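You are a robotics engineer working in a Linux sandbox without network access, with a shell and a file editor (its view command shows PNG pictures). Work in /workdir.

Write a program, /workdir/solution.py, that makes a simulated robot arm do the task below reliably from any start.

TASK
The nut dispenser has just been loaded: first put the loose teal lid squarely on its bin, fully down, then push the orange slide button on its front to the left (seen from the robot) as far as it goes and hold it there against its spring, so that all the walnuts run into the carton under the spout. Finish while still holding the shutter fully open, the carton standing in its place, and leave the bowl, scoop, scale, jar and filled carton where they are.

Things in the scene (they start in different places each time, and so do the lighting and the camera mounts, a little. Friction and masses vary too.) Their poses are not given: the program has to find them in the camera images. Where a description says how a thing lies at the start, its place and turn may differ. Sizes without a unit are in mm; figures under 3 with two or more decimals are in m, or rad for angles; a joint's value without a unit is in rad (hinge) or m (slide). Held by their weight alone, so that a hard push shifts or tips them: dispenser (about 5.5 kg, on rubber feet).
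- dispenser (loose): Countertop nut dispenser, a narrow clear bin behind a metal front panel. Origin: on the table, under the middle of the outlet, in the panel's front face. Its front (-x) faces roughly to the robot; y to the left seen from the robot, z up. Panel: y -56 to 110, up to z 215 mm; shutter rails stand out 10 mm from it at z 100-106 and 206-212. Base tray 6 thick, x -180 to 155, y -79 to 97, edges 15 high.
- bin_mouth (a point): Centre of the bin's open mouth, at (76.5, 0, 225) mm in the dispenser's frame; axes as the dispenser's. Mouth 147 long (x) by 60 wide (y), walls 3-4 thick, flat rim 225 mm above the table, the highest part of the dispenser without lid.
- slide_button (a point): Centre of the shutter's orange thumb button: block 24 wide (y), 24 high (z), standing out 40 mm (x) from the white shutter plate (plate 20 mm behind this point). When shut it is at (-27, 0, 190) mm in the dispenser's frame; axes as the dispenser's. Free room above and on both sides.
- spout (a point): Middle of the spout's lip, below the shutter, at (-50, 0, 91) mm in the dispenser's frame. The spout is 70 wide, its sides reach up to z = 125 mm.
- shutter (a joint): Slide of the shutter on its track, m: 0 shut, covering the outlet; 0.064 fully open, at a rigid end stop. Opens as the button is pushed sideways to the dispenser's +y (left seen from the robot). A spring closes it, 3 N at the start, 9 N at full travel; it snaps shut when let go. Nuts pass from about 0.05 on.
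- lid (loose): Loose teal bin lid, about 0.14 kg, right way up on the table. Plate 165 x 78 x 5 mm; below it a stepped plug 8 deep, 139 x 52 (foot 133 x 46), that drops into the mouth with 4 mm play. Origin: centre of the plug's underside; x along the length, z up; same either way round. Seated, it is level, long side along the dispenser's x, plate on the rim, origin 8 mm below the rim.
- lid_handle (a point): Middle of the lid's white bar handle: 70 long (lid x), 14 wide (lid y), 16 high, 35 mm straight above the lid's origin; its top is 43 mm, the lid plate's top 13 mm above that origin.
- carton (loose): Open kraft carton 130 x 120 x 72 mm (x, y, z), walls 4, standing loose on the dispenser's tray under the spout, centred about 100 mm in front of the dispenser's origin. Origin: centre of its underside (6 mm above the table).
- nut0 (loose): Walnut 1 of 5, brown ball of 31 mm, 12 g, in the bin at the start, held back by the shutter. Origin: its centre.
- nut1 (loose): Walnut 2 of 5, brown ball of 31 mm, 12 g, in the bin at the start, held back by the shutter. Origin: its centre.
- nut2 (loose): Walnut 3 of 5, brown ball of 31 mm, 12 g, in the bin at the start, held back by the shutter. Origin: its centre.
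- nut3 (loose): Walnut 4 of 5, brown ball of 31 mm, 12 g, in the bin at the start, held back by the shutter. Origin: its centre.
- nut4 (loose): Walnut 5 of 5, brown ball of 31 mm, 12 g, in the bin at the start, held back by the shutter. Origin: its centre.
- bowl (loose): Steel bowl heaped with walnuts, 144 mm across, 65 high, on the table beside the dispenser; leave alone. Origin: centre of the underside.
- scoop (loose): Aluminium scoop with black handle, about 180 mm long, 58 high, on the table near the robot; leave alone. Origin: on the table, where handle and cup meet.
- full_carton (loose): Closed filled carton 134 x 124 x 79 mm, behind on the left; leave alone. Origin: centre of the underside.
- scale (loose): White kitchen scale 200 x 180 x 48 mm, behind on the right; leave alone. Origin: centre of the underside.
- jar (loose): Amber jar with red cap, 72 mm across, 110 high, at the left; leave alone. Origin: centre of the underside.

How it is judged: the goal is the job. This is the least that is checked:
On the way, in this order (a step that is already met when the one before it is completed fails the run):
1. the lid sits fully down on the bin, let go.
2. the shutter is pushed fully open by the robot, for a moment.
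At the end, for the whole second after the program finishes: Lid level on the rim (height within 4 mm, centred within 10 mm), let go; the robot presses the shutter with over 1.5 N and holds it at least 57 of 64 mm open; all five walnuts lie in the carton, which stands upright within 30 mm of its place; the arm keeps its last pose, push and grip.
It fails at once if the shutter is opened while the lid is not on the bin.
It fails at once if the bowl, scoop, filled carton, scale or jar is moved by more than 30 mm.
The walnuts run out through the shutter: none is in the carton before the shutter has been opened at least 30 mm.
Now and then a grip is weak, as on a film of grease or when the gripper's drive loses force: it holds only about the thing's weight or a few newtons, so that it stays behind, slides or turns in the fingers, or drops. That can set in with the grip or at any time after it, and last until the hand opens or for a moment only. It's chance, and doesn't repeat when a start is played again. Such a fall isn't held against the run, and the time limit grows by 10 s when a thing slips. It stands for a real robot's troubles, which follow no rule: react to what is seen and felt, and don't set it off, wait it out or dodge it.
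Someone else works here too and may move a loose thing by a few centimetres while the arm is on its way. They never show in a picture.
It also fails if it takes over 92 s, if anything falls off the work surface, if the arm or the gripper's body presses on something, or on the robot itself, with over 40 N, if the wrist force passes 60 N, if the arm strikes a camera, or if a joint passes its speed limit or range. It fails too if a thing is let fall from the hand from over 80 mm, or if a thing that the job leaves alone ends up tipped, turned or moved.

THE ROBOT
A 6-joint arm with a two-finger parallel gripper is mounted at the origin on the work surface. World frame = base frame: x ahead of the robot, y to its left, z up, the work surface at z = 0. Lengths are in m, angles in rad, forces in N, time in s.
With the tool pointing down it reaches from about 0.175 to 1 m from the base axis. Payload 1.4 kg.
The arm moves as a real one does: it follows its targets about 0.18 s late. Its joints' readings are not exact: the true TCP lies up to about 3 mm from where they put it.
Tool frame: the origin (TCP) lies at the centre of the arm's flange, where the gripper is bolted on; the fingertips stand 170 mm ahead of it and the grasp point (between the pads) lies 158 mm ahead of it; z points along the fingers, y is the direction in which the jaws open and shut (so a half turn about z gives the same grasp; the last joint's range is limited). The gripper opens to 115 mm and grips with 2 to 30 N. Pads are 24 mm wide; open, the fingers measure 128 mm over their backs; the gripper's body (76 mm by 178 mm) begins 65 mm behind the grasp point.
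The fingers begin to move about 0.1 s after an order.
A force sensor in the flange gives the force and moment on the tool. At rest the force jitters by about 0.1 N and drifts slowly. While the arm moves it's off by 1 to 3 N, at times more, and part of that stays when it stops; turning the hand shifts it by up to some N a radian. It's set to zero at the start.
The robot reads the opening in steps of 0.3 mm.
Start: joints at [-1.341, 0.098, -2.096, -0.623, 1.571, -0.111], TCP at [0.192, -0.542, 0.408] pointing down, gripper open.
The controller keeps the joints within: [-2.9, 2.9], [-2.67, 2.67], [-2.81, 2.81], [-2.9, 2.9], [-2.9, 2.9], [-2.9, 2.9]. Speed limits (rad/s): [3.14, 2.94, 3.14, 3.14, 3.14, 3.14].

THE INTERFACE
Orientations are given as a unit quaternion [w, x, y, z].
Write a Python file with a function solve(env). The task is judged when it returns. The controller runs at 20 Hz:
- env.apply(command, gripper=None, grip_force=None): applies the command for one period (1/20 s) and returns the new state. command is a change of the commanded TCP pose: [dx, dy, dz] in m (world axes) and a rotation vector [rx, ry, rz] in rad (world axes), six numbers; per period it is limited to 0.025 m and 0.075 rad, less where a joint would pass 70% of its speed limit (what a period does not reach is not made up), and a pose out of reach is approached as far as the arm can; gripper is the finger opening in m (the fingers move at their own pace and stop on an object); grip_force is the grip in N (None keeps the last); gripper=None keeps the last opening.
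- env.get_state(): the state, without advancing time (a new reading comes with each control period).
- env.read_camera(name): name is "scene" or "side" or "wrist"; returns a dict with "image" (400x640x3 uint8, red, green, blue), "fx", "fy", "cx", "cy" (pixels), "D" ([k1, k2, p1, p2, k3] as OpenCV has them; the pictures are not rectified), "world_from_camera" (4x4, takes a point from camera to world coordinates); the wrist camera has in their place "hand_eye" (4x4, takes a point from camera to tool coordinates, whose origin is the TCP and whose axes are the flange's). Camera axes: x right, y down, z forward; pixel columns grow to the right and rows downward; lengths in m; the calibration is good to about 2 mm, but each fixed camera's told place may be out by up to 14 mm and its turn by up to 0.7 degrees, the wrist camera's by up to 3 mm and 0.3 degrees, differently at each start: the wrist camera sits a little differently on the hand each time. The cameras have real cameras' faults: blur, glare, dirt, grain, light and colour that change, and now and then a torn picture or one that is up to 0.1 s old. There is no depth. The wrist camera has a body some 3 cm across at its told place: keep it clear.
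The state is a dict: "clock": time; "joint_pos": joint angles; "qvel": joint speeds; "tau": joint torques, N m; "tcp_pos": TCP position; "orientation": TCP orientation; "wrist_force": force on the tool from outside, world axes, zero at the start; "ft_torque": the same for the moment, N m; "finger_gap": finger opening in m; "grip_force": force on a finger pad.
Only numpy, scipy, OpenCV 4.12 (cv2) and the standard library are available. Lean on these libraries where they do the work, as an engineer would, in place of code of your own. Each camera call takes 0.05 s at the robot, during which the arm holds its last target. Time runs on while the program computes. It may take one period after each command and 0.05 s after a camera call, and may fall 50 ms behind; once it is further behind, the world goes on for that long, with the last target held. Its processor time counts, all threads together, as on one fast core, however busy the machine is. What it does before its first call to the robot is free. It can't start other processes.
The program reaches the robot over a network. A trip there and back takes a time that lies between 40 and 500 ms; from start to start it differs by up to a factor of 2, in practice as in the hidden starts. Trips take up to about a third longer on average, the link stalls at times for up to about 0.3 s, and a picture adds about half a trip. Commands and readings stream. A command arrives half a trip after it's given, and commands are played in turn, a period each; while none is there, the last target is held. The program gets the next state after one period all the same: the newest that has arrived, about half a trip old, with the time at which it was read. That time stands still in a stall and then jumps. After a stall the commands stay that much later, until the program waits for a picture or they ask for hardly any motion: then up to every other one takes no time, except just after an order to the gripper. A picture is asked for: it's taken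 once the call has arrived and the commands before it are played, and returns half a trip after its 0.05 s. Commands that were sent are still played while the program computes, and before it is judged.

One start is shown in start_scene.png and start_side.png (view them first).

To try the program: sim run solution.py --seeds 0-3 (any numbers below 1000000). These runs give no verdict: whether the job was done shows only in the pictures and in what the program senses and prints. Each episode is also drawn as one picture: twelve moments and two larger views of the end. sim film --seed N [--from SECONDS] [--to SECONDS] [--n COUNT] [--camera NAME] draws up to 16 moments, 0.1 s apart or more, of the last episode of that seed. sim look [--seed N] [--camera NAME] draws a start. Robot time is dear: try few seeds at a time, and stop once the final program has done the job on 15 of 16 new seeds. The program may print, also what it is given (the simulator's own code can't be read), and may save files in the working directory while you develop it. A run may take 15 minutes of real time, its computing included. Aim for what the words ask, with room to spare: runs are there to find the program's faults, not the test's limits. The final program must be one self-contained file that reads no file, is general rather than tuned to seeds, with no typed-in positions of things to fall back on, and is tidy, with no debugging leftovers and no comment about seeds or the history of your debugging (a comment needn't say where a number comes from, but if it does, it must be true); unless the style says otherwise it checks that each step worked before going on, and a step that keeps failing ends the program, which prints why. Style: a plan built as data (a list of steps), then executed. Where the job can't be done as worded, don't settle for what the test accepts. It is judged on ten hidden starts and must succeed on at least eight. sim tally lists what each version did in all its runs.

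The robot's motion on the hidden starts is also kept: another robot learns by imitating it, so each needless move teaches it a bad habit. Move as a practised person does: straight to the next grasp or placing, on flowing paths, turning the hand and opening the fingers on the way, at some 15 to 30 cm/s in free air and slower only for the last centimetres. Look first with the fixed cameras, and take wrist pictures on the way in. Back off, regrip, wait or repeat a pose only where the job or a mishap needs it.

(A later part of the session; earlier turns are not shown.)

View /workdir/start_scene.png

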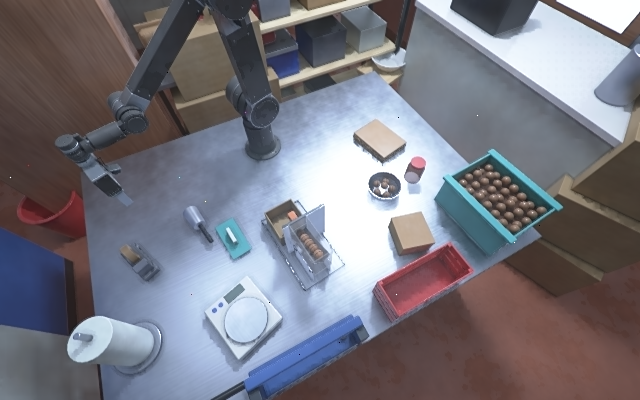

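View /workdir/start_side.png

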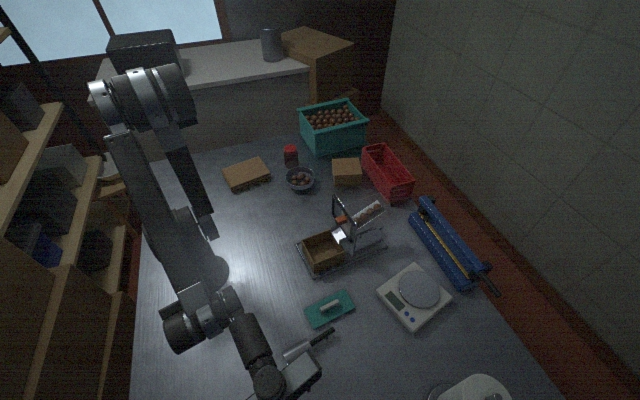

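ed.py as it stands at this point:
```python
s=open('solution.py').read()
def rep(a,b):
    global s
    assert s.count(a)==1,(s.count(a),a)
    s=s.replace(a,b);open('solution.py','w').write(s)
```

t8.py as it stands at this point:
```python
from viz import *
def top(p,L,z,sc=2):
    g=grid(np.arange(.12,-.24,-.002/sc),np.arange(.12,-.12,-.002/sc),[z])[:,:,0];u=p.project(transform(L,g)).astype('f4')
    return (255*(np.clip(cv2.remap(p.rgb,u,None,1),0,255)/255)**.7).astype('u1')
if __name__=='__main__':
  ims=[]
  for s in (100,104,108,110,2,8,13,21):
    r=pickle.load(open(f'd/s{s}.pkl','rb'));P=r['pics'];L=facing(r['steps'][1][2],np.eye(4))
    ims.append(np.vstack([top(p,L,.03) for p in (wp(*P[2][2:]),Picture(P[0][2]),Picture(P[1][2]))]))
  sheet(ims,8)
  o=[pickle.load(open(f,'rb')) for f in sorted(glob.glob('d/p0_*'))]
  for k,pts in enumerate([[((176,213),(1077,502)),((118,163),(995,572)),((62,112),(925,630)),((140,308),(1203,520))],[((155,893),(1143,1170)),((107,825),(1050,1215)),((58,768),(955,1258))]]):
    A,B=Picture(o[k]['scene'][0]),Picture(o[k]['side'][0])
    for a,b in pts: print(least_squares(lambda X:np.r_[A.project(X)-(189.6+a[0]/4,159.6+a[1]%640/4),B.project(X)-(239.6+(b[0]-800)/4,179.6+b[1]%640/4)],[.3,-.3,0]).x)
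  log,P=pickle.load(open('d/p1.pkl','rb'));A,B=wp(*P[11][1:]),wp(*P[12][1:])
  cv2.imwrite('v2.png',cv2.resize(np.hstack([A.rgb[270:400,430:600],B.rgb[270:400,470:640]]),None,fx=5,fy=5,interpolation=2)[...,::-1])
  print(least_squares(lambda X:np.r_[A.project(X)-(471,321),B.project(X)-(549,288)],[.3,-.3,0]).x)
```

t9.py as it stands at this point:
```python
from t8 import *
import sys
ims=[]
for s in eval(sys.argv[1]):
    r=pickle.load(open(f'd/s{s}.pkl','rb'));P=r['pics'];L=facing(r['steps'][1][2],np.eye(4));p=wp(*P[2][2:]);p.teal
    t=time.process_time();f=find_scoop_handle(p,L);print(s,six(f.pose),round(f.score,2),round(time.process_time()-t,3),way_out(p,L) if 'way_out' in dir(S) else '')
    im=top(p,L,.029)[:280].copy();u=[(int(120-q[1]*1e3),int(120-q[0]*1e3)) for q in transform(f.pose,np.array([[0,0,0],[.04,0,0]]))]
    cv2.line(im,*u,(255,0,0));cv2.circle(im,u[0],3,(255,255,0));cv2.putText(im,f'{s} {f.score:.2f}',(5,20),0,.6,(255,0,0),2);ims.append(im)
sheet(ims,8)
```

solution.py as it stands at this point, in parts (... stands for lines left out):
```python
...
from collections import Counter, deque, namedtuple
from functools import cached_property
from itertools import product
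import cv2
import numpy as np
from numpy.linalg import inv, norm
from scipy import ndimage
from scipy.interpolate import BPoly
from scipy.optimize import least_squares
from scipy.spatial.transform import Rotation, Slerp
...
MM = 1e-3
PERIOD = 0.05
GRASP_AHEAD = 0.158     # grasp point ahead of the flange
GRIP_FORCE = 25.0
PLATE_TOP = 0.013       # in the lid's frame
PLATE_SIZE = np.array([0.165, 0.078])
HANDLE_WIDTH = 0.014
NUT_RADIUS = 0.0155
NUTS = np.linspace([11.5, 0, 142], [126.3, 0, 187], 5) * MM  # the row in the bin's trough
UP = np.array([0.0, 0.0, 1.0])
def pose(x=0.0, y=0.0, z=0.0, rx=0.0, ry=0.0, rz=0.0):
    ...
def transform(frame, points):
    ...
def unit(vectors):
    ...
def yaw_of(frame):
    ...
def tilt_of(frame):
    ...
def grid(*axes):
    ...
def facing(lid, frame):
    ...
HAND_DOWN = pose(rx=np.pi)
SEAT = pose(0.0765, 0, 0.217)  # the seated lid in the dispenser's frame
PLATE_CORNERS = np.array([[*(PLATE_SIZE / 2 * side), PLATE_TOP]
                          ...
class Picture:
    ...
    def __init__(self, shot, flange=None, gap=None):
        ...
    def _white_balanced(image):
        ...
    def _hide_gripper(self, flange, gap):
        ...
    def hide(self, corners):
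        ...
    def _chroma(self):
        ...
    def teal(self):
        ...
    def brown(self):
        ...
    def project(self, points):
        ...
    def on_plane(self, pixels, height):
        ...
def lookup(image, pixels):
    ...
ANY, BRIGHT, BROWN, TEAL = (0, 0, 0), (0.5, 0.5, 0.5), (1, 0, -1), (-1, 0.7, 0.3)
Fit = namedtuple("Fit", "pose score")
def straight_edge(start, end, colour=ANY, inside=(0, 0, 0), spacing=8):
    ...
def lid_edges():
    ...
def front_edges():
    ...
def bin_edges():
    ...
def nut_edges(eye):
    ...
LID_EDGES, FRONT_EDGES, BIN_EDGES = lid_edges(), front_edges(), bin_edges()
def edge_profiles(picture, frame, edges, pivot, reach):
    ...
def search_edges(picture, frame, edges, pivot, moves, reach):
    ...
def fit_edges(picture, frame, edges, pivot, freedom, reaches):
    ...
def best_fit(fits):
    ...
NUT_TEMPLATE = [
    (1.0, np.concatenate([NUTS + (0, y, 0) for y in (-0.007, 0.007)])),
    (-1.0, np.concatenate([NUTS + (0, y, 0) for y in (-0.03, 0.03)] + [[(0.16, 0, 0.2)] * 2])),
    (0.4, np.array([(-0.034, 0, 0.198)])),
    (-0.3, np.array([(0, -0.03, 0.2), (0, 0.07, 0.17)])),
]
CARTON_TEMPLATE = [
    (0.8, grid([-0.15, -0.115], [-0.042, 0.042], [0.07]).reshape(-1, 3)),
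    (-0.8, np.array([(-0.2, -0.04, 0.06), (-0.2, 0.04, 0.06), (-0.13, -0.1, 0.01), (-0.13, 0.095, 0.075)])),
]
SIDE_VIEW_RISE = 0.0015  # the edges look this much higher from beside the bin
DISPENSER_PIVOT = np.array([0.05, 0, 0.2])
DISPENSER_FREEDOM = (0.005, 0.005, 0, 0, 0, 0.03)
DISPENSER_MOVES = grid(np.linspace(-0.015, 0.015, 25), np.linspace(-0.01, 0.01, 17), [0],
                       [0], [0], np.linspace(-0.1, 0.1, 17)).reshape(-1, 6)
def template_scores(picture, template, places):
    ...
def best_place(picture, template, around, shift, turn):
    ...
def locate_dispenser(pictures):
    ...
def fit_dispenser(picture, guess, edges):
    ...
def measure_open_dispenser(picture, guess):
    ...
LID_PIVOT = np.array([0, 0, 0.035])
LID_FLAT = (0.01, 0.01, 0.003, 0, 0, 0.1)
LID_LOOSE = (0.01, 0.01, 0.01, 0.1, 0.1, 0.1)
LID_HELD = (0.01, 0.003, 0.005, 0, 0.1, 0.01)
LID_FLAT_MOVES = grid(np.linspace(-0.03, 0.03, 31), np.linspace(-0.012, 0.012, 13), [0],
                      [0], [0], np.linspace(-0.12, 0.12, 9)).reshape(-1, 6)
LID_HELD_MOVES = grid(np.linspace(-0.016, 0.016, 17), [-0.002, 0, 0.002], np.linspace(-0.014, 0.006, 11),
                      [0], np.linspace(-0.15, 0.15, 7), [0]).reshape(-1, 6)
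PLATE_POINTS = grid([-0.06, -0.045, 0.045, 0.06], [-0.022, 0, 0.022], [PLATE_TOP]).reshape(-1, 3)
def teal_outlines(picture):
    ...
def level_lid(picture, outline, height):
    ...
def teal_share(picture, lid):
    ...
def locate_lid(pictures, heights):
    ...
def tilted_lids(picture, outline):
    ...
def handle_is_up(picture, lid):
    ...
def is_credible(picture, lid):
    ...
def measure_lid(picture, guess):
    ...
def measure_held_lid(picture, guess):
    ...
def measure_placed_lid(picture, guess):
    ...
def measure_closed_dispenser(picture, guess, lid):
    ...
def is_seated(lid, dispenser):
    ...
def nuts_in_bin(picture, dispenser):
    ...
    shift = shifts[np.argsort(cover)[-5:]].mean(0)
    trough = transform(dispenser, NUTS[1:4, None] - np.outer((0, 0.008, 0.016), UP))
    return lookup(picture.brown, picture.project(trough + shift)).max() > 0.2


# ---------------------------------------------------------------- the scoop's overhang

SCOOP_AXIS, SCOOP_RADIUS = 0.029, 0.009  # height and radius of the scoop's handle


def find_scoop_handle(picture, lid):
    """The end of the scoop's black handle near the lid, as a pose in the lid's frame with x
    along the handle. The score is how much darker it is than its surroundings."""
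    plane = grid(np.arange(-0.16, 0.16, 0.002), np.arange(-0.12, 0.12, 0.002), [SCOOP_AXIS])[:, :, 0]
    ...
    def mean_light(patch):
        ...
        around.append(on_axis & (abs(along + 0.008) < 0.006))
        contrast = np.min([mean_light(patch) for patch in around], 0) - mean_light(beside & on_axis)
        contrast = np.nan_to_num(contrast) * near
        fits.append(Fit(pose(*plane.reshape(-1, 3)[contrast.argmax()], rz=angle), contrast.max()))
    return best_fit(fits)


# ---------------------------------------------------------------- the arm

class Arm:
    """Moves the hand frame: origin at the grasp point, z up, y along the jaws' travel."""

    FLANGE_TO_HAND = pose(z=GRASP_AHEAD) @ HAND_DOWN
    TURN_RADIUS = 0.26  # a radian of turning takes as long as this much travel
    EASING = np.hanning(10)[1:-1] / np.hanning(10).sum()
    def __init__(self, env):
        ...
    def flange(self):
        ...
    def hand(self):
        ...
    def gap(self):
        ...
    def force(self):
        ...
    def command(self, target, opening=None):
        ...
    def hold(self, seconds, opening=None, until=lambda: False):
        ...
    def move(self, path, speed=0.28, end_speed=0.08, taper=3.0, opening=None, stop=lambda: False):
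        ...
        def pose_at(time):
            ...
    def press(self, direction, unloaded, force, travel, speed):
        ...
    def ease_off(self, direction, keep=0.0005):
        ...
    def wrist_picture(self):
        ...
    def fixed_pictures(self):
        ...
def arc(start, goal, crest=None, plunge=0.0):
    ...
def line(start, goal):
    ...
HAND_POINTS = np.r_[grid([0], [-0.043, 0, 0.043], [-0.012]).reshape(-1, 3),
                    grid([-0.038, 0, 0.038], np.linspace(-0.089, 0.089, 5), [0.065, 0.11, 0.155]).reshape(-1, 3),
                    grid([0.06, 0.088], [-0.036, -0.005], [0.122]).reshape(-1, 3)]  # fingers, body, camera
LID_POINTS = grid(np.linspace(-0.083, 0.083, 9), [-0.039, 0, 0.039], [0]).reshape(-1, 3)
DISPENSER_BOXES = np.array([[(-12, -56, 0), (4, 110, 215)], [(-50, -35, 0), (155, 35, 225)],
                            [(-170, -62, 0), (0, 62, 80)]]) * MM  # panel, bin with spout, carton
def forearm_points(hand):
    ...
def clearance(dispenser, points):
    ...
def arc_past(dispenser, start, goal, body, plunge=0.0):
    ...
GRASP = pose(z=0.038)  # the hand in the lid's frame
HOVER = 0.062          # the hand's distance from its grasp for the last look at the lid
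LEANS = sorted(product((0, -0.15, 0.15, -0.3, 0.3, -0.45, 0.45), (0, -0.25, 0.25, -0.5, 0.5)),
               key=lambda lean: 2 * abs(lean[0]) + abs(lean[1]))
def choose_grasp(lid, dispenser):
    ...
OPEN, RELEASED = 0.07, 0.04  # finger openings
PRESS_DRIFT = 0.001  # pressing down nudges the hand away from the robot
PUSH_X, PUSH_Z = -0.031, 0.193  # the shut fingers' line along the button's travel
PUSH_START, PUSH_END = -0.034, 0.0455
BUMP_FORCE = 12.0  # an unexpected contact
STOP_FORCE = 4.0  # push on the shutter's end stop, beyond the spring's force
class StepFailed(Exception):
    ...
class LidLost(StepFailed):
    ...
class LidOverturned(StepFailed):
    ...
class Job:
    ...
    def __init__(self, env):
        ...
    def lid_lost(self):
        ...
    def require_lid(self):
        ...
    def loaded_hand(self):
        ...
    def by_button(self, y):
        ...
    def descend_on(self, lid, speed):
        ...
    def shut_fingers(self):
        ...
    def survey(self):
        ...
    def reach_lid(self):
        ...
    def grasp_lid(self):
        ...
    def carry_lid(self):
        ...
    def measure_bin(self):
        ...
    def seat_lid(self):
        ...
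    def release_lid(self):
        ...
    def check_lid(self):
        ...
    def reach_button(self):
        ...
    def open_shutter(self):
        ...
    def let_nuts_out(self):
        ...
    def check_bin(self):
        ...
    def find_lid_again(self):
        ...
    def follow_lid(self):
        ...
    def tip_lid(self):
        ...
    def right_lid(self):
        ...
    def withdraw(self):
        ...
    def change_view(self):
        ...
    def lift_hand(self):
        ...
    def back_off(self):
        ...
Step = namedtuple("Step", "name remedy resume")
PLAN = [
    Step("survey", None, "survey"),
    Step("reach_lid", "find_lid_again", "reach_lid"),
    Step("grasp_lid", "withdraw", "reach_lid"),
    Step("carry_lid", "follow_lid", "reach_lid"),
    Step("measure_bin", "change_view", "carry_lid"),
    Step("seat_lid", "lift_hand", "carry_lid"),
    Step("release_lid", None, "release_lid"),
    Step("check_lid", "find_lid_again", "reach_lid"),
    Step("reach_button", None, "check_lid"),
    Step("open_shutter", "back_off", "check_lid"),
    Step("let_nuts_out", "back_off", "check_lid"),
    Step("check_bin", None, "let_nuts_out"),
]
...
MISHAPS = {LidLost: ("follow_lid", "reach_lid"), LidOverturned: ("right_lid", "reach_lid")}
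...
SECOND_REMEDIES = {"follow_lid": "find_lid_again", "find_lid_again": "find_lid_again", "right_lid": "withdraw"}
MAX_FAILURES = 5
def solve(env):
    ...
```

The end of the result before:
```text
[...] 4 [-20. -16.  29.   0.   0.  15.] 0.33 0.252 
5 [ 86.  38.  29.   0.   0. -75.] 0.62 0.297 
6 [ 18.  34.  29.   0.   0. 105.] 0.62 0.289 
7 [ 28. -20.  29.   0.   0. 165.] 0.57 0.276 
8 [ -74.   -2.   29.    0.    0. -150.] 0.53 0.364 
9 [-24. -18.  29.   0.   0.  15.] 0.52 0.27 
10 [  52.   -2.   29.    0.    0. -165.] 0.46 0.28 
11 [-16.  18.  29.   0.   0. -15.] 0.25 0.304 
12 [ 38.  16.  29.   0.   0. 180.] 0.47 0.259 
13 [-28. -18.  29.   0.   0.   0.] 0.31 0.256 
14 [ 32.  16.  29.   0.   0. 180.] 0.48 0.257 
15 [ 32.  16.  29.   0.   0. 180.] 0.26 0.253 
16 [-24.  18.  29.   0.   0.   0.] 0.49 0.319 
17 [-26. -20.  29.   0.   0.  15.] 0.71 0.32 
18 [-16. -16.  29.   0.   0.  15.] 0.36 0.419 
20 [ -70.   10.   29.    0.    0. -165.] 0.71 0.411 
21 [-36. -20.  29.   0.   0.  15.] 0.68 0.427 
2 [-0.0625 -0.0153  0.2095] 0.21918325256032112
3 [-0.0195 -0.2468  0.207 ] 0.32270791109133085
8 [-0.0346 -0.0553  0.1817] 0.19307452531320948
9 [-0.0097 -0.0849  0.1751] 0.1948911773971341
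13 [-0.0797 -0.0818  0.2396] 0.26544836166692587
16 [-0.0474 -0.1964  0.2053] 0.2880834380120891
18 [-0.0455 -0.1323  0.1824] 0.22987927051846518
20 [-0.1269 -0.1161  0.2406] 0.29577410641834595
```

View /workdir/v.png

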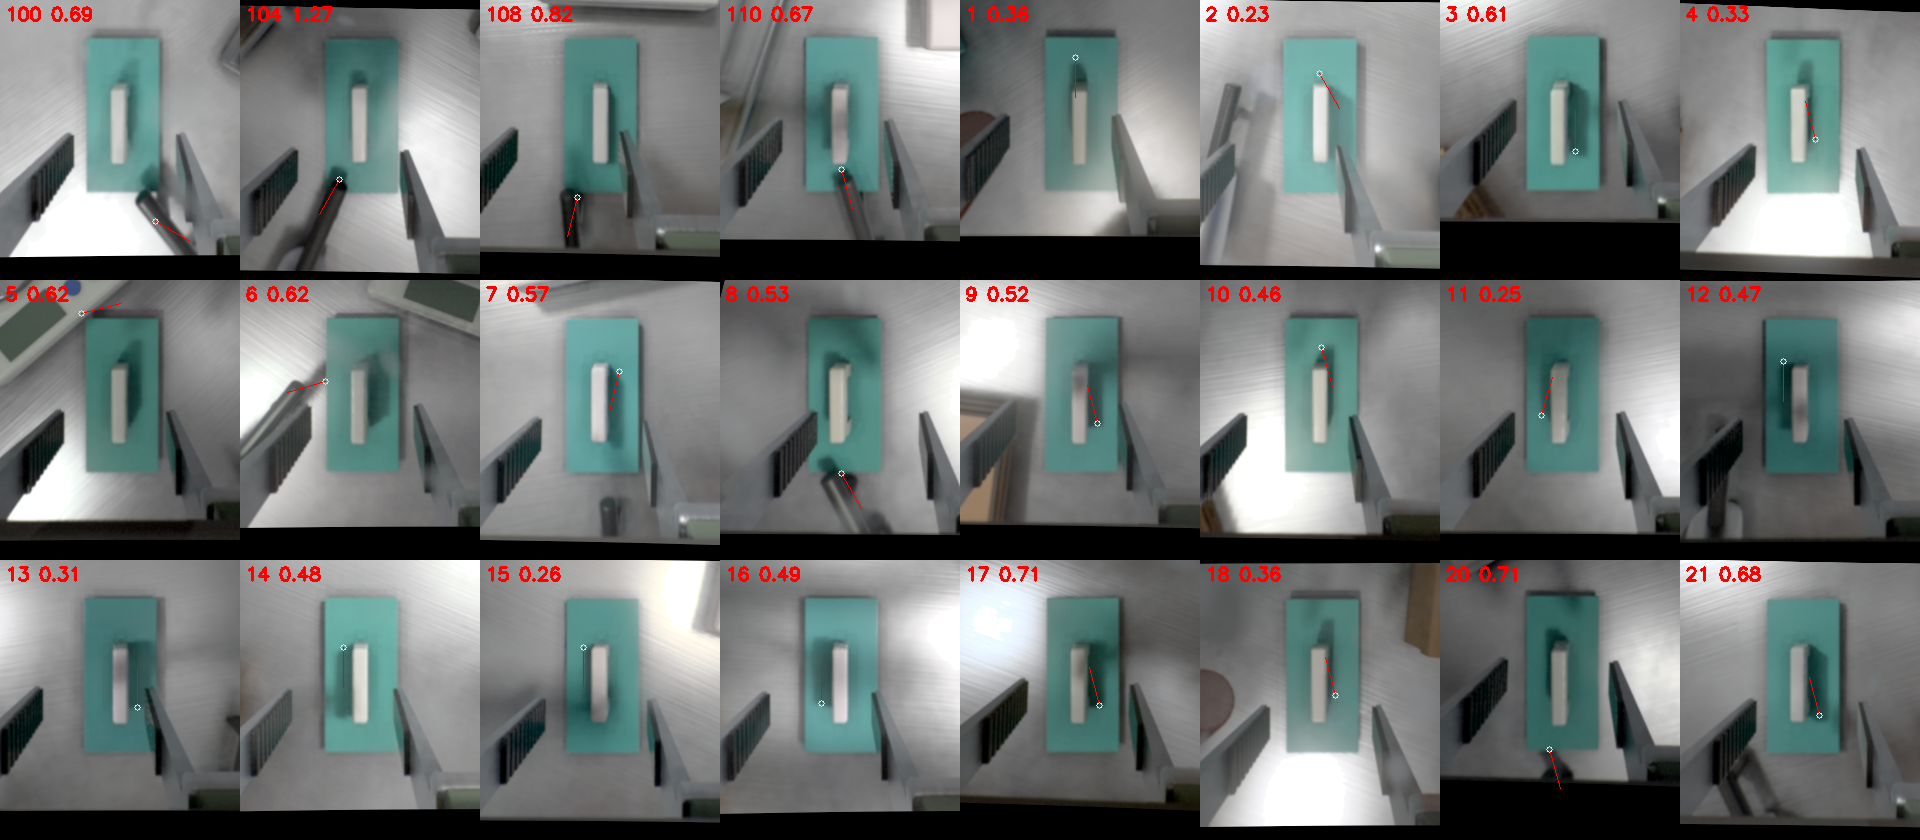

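```bash
cd /workdir; python3 - <<'E'
import ed
from ed import rep
s=ed.s
rep(s[s.index("SCOOP_AXIS, SCOOP_RADIUS"):s.index("# ---------------------------------------------------------------- the arm")],'''SCOOP_AXIS = 0.029  # height of the scoop's handle
SCOOP_POINTS = np.r_[grid(np.linspace(-0.005, 0.09, 12), [-0.009, 0.009], [0]).reshape(-1, 3),
                     grid(np.linspace(0.09, 0.18, 8), [-0.029, 0.029], [0]).reshape(-1, 3)]  # handle, cup


def past_plate(points):
    """How far points in the lid's frame lie outside the plate, seen from above."""
    return (abs(points[..., :2]) - PLATE_SIZE / 2).max(-1)


def find_scoop_handle(picture, lid):
    """The end of a dark bar at the lid's edge, as a pose in the lid's frame with x along the
    bar. The score is how much darker (in log brightness) it is than its surroundings."""
    plane = grid(*[np.linspace(-0.17, 0.17, 171)] * 2, [SCOOP_AXIS])[:, :, 0]  # top view, 2 mm a cell
    pixels = picture.project(transform(lid, plane))
    light, teal = np.log(lookup(picture.rgb[..., 1], pixels) + 12), lookup(picture.teal, pixels)
    grey = (lookup(picture.free, pixels) > 0) & (teal < 0.5 * np.median(teal[past_plate(plane) < 0]))
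    table = np.median(light[grey & (past_plate(plane) < 0.06)])
    light = np.where(grey, np.minimum(light, table + 0.2), table + 0.1).astype(np.float32)
    fits = []
    for angle in range(0, 360, 10):
        turned = cv2.warpAffine(light, cv2.getRotationMatrix2D((85, 85), -angle, 1), light.shape,
                                borderMode=cv2.BORDER_REPLICATE)
        core, flank = cv2.blur(turned, (7, 9)), cv2.blur(turned, (3, 9))
        ridge = np.minimum(np.roll(flank, 8, 1), np.roll(flank, -8, 1)) - core
        parts = np.array([np.roll(core, 6, 0) - np.roll(core, -4, 0)] + [np.roll(ridge, -k, 0) for k in (4, 12, 20)])
        tips = transform(pose(rz=np.radians(angle)), plane.reshape(-1, 3))
        contrast = (parts.mean(0) + parts.min(0)).ravel() / 2 * (past_plate(tips) < 0.025)
        fits.append(Fit(pose(*tips[contrast.argmax()], rz=np.radians(angle)), contrast.max()))
    return best_fit(fits)


def way_out(picture, lid):
    """The shortest level move that takes the lid out from under the scoop's handle, or None
    if it is free to be lifted."""
    handle = find_scoop_handle(picture, lid)
    scoop = transform(handle.pose, SCOOP_POINTS)
    if not (handle.score > 0.2 and past_plate(scoop[SCOOP_POINTS[:, 0] < 0.06]).min() < 0.003):
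        return None
    shifts = np.array([(length * np.cos(angle), length * np.sin(angle), 0)
                       for length in np.arange(0.008, 0.056, 0.002) for angle in np.radians(np.arange(0, 360, 15))])
    room = np.minimum(past_plate(scoop - shifts[:, None]).min(1), 0.008)
    return lid[:3, :3] @ shifts[room.argmax()]


''')
E
OMP_NUM_THREADS=1 python3 t9.py "[100,104,108,110,*range(1,19),20,21]"
```

View /workdir/v.png

```text
100 [ -80.5  -32.6   29.     0.     0.  -150. ] 0.97 0.114 [0.0138 0.0026 0.    ]
104 [-62.4  19.9  29.    0.    0.  150. ] 1.26 0.112 [0.0333 0.0183 0.    ]
108 [-77.   23.7  29.    0.    0.  170. ] 0.93 0.113 [ 0.02  -0.001  0.   ]
110 [-105.8  -19.3   29.     0.     0.    20. ] 0.42 0.087 [ 0.021  -0.0497  0.    ]
1 [ 92. -32.  29.   0.   0.  90.] 0.31 0.078 [-0.0056  0.0057  0.0001]
2 [ 73.2 -45.4  29.    0.    0.  170. ] 0.22 0.081 [-0.0041  0.0538 -0.    ]
3 [-71.4  55.7  29.    0.    0.  120. ] 0.51 0.086 None
4 [ 88.  26.  29.   0.   0. -90.] 0.27 0.087 [-0.0117 -0.0025  0.    ]
5 [ 94.7   3.9  29.    0.    0.  120. ] 0.4 0.087 [-0.026  -0.0015  0.    ]
6 [ 16.2  44.   29.    0.    0.  120. ] 0.33 0.086 [ 0.0068 -0.0099  0.    ]
7 [-92.6 -18.2  29.    0.    0.  170. ] 0.38 0.095 None
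8 [ -75.9   -4.6   29.     0.     0.  -150. ] 0.46 0.086 [ 0.0221 -0.0095  0.    ]
9 [ -7.1  52.   29.    0.    0.  170. ] 0.47 0.115 None
10 [ 90.  28.  29.   0.   0. -90.] 0.18 0.098 None
11 [ 90. -34.  29.   0.   0.  90.] 0.25 0.114 [-0.0091  0.0042  0.    ]
12 [-93.5  62.8  29.    0.    0.  140. ] 0.44 0.116 None
13 [ 82. -40.  29.   0.   0. 180.] 0.24 0.114 [0.0156 0.0346 0.    ]
14 [ 77.6  37.1  29.    0.    0.  170. ] 0.19 0.095 None
15 [-18.1  32.1  29.    0.    0.  160. ] 0.41 0.095 [ 0.0046 -0.0256  0.    ]
16 [  34.8   44.7   29.     0.     0.  -170. ] 0.25 0.102 [ 0.0472 -0.0217  0.    ]
17 [-13.  -35.7  29.    0.    0.  -20. ] 0.4 0.104 [-0.0076  0.0206  0.    ]
18 [ 90. -34.  29.   0.   0.  90.] 0.25 0.115 [-0.0099 -0.0013  0.    ]
20 [-91.6 -17.7  29.    0.    0.   70. ] 0.46 0.108 [ 0.029  -0.0077  0.    ]
21 [ -73.2   54.7   29.     0.     0.  -150. ] 0.51 0.125 [ 0.0018 -0.0078  0.    ]
```

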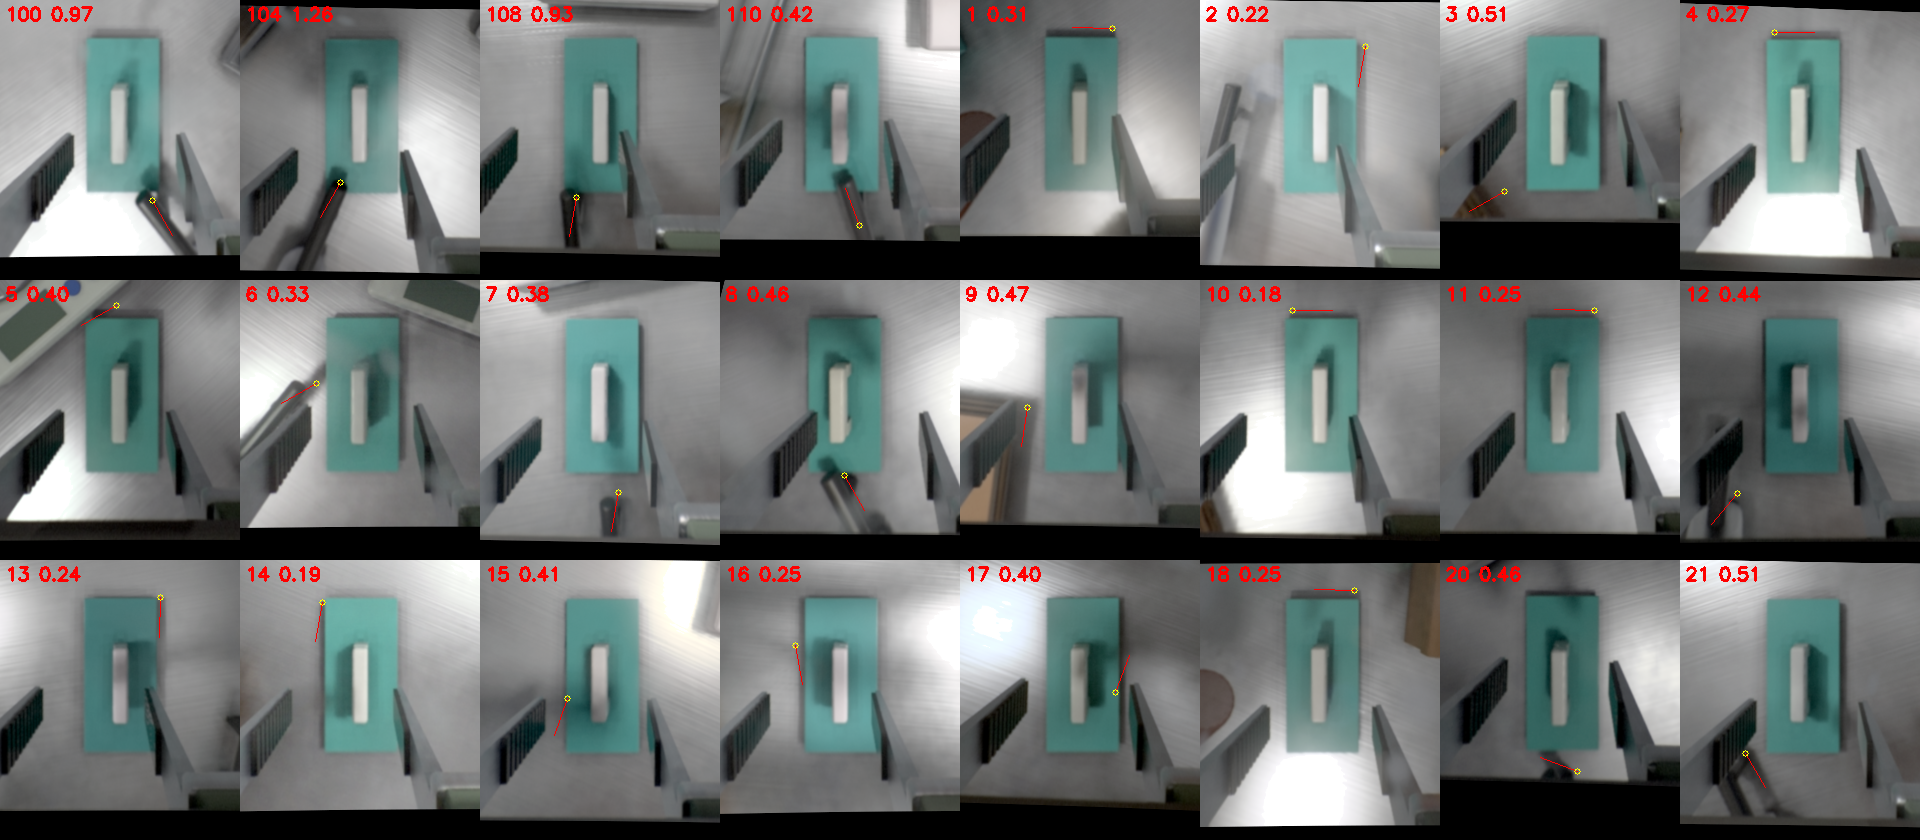

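```bash
cd /workdir; python3 - <<'E'
import ed
from ed import rep
s=ed.s
rep(s[s.index("SCOOP_AXIS = "):s.index("# ---------------------------------------------------------------- the arm")],'''# The scoop's frame: origin under the free end of its handle, x toward the cup.
SCOOP_AXIS = 0.029  # height of the handle
SCOOP_POINTS = np.r_[grid(np.linspace(-0.005, 0.09, 12), [-0.009, 0.009], [0]).reshape(-1, 3),
                     grid(np.linspace(0.09, 0.18, 8), [-0.025, 0.025], [0]).reshape(-1, 3)]  # handle, cup


def past_plate(points):
    """How far points in the lid's frame lie outside the plate, seen from above."""
    return (abs(points[..., :2]) - PLATE_SIZE / 2).max(-1)


def scoop_scores(picture, centre, yaws, cell, whole):
    """Contrast, in log brightness, of a black handle (and, if `whole`, of the cup after it) starting
    at each cell of a top view about `centre`, turned to each yaw. Returns it and the cells' offsets."""
    half = 70 if whole else 55
    cells = grid(*[np.arange(-half, half + 1) * cell] * 2, [0])[:, :, 0]
    pixels = picture.project(cells + (*centre, SCOOP_AXIS))
    light = np.log(lookup(picture.rgb[..., 1], pixels) + 12)
    grey = (lookup(picture.free, pixels) > 0) & (lookup(picture.teal, pixels) < 0.25)
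    table = np.median(light)
    light = np.where(grey, np.minimum(light, table + 0.2), table + 0.1).astype(np.float32)

    def at(image, along, across=0.0):
        return np.roll(image, (-round(along / cell), -round(across / cell)), (0, 1))

    scores = []
    for yaw in yaws:
        turned = cv2.warpAffine(light, cv2.getRotationMatrix2D((half, half), -np.degrees(yaw), 1), light.shape,
                                borderMode=cv2.BORDER_REPLICATE)
        soft = cv2.GaussianBlur(turned, (0, 0), sigmaX=0.004 / cell, sigmaY=0.005 / cell)
        ridge = np.minimum(at(soft, 0, 0.018), at(soft, 0, -0.018)) - soft
        parts = [at(soft, -0.012) - at(soft, 0.008), at(ridge, 0.012), at(ridge, 0.032)]
        if whole:
            parts += [at(ridge, 0.052), at(ridge, 0.072), at(soft, 0.108) - at(soft, 0.076)]
        scores.append((np.mean(parts, 0) + np.min(parts, 0)) / 2)
    return np.array(scores), cells


def best_scoop(scores, cells, centre, yaws, reach):
    index = np.unravel_index((scores * (norm(cells, axis=2) < reach)).argmax(), scores.shape)
    return Fit(pose(*centre, rz=yaws[index[0]]) @ pose(*cells[index[1:]]), scores[index])


def locate_scoop(pictures, lid):
    """Rough pose of the scoop if it lies near the lid; the second camera backs up the first."""
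    yaws = np.radians(np.arange(0, 360, 10))
    (first, cells), (second, _) = (scoop_scores(picture, lid[:2, 3], yaws, 0.004, True) for picture in pictures)
    backing = np.clip(ndimage.maximum_filter(second, (3, 15, 15), mode="wrap"), 0, 2 * np.maximum(first, 0))
    return best_scoop(first + backing, cells, lid[:2, 3], yaws, 0.16)


def measure_scoop(picture, guess):
    yaws = yaw_of(guess) + np.radians(np.arange(-10, 11, 5))
    return best_scoop(*scoop_scores(picture, guess[:2, 3], yaws, 0.002, False), guess[:2, 3], yaws, 0.04)


def way_out(lid, scoop):
    """The shortest level move that takes the lid out from under the scoop's handle, or None
    if it is free to be lifted."""
    points = transform(inv(lid) @ scoop, SCOOP_POINTS)
    if lid[2, 3] > 0.015 or past_plate(points[SCOOP_POINTS[:, 0] < 0.09]).min() > 0.002:
        return None
    shifts = np.array([(length * np.cos(angle), length * np.sin(angle), 0)
                       for length in np.arange(0.008, 0.056, 0.002) for angle in np.radians(np.arange(0, 360, 15))])
    room = np.minimum(past_plate(points - shifts[:, None]).min(1), 0.008)
    return lid[:3, :3] @ shifts[room.argmax()]


''')
E
cat > t9.py <<'E'
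from t8 import *
import sys
ims=[]
for s in eval(sys.argv[1]):
    r=pickle.load(open(f'd/s{s}.pkl','rb'));P=r['pics'];L=facing(r['steps'][1][2],np.eye(4));p=wp(*P[2][2:]);p.teal;F=[Picture(P[i][2]) for i in(0,1)];[q.teal for q in F]
    t=time.process_time();g=locate_scoop(F,r['steps'][0][2]);t1=time.process_time();f=measure_scoop(p,g.pose);w=way_out(L,f.pose)
    print(s,six(g.pose)[[0,1,5]],round(g.score,2),six(inv(L)@f.pose)[[0,1,5]],round(f.score,2),round(t1-t,2),round(time.process_time()-t1,3),None if w is None else w@L[:3,:3])
    im=top(p,L,.029)[:280].copy()
    for k,col in((g,(0,0,255)),(f,(255,0,0))):
        u=[(int(120-q[1]*1e3),int(120-q[0]*1e3)) for q in transform(inv(L)@k.pose,np.array([[0,0,0],[.04,0,0]]))]
        cv2.line(im,*u,col);cv2.circle(im,u[0],3,col)
    cv2.putText(im,f'{s} {g.score:.2f} {f.score:.2f}',(5,20),0,.6,(255,0,0),2);ims.append(im)
sheet(ims,8)
E
OMP_NUM_THREADS=1 python3 t9.py "[100,104,108,110,*range(1,19),20,21]"
```

View /workdir/v.png

```text
100 [ 331.9 -420.7 -170. ] 0.29 [ -77.8  -31.7 -145.6] 0.98 0.09 0.01 [0.0127 0.0127 0.    ]
104 [ 440.1 -242.4  180. ] 0.87 [-57.8  19.5 151.2] 1.4 0.09 0.01 [-0.    -0.038  0.   ]
108 [ 404.7 -323.5  180. ] 0.99 [-76.7  25.7 177.9] 0.96 0.08 0.009 [ 0.02 -0.    0.  ]
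110 [ 466.7 -223.9 -150. ] 0.74 [ -65.7   -2.2 -147.9] 0.42 0.09 0.008 [ 0.034 -0.     0.   ]
1 [ 602.7  436.3 -120. ] 0.27 [ 87.6  29.9 -89.1] 0.32 0.09 0.008 [-0.0121  0.007   0.    ]
2 [ 399.1 -307.1 -170. ] 1.01 [ 31.9  82.8 165.6] 0.5 0.09 0.007 None
3 [268.1 400.3  10. ] 0.28 [-98.   60.7  40.7] 0.3 0.09 0.004 None
4 [ 457.4  296.2 -150. ] 0.19 [  42.8  -37.8 -167.1] 0.09 0.09 0.007 [0.0052 0.0193 0.    ]
5 [ 356.2 -423.6  170. ] 0.62 [ -54.7 -110.9 -138.4] 0.25 0.09 0.007 None
6 [ 261.4 -299.5    0. ] 0.6 [-25.9  93.3 -34.7] 0.3 0.09 0.009 [-0.0368 -0.0368  0.    ]
7 [ 323.5 -331.5  170. ] 0.58 [ -94.5  -11.6 -176.4] 0.49 0.09 0.006 None
8 [ 372.7 -340.7  180. ] 0.77 [ -67.3    9.  -151.8] 0.37 0.09 0.01 [0.032 0.    0.   ]
9 [361.6 389.1  10. ] 0.53 [ 3.9 -0.4 -4.3] 0.11 0.09 0.009 [0.    0.054 0.   ]
10 [496.3 304.1 170. ] 0.28 [ 95.   17.4 167.8] 0.04 0.09 0.01 [-0.0098 -0.0367  0.    ]
11 [417.9 152.2 180. ] 0.27 [  -4.4  -61.9 -170.4] 0.06 0.09 0.006 None
12 [ 262.4 -298.    10. ] 0.58 [-135.9   87.9  -13.2] 0.72 0.09 0.006 None
13 [ 290.5 -518.8  160. ] 0.4 [ -21.4 -131.   169.3] 0.3 0.09 0.006 None
14 [436.2 173.9 -70. ] 0.15 [ -15.  -121.1  -82.8] 0.08 0.09 0.007 None
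15 [ 618.2 -341.8  -70. ] 0.38 [  62.6 -158.4 -100.3] 0.33 0.09 0.007 None
16 [368.9 442.5  90. ] 0.12 [-20.7 156.   94.7] 0.29 0.1 0.007 None
17 [361.6 188.2  20. ] 0.34 [-61.3 -43.8   4.7] 0.29 0.1 0.01 [0.    0.042 0.   ]
18 [ 582.2  337.3 -160. ] 0.22 [ 64.4 -45.8 167.3] 0.08 0.1 0.01 [0.014  0.0522 0.    ]
20 [ 340.9 -327.7 -170. ] 0.62 [ -84.9    0.9 -145.1] 0.03 0.1 0.01 [ 0.016 -0.     0.   ]
21 [ 338.3 -286.8 -170. ] 0.47 [ -97.1   70.3 -157.8] 0.93 0.09 0.006 None
```

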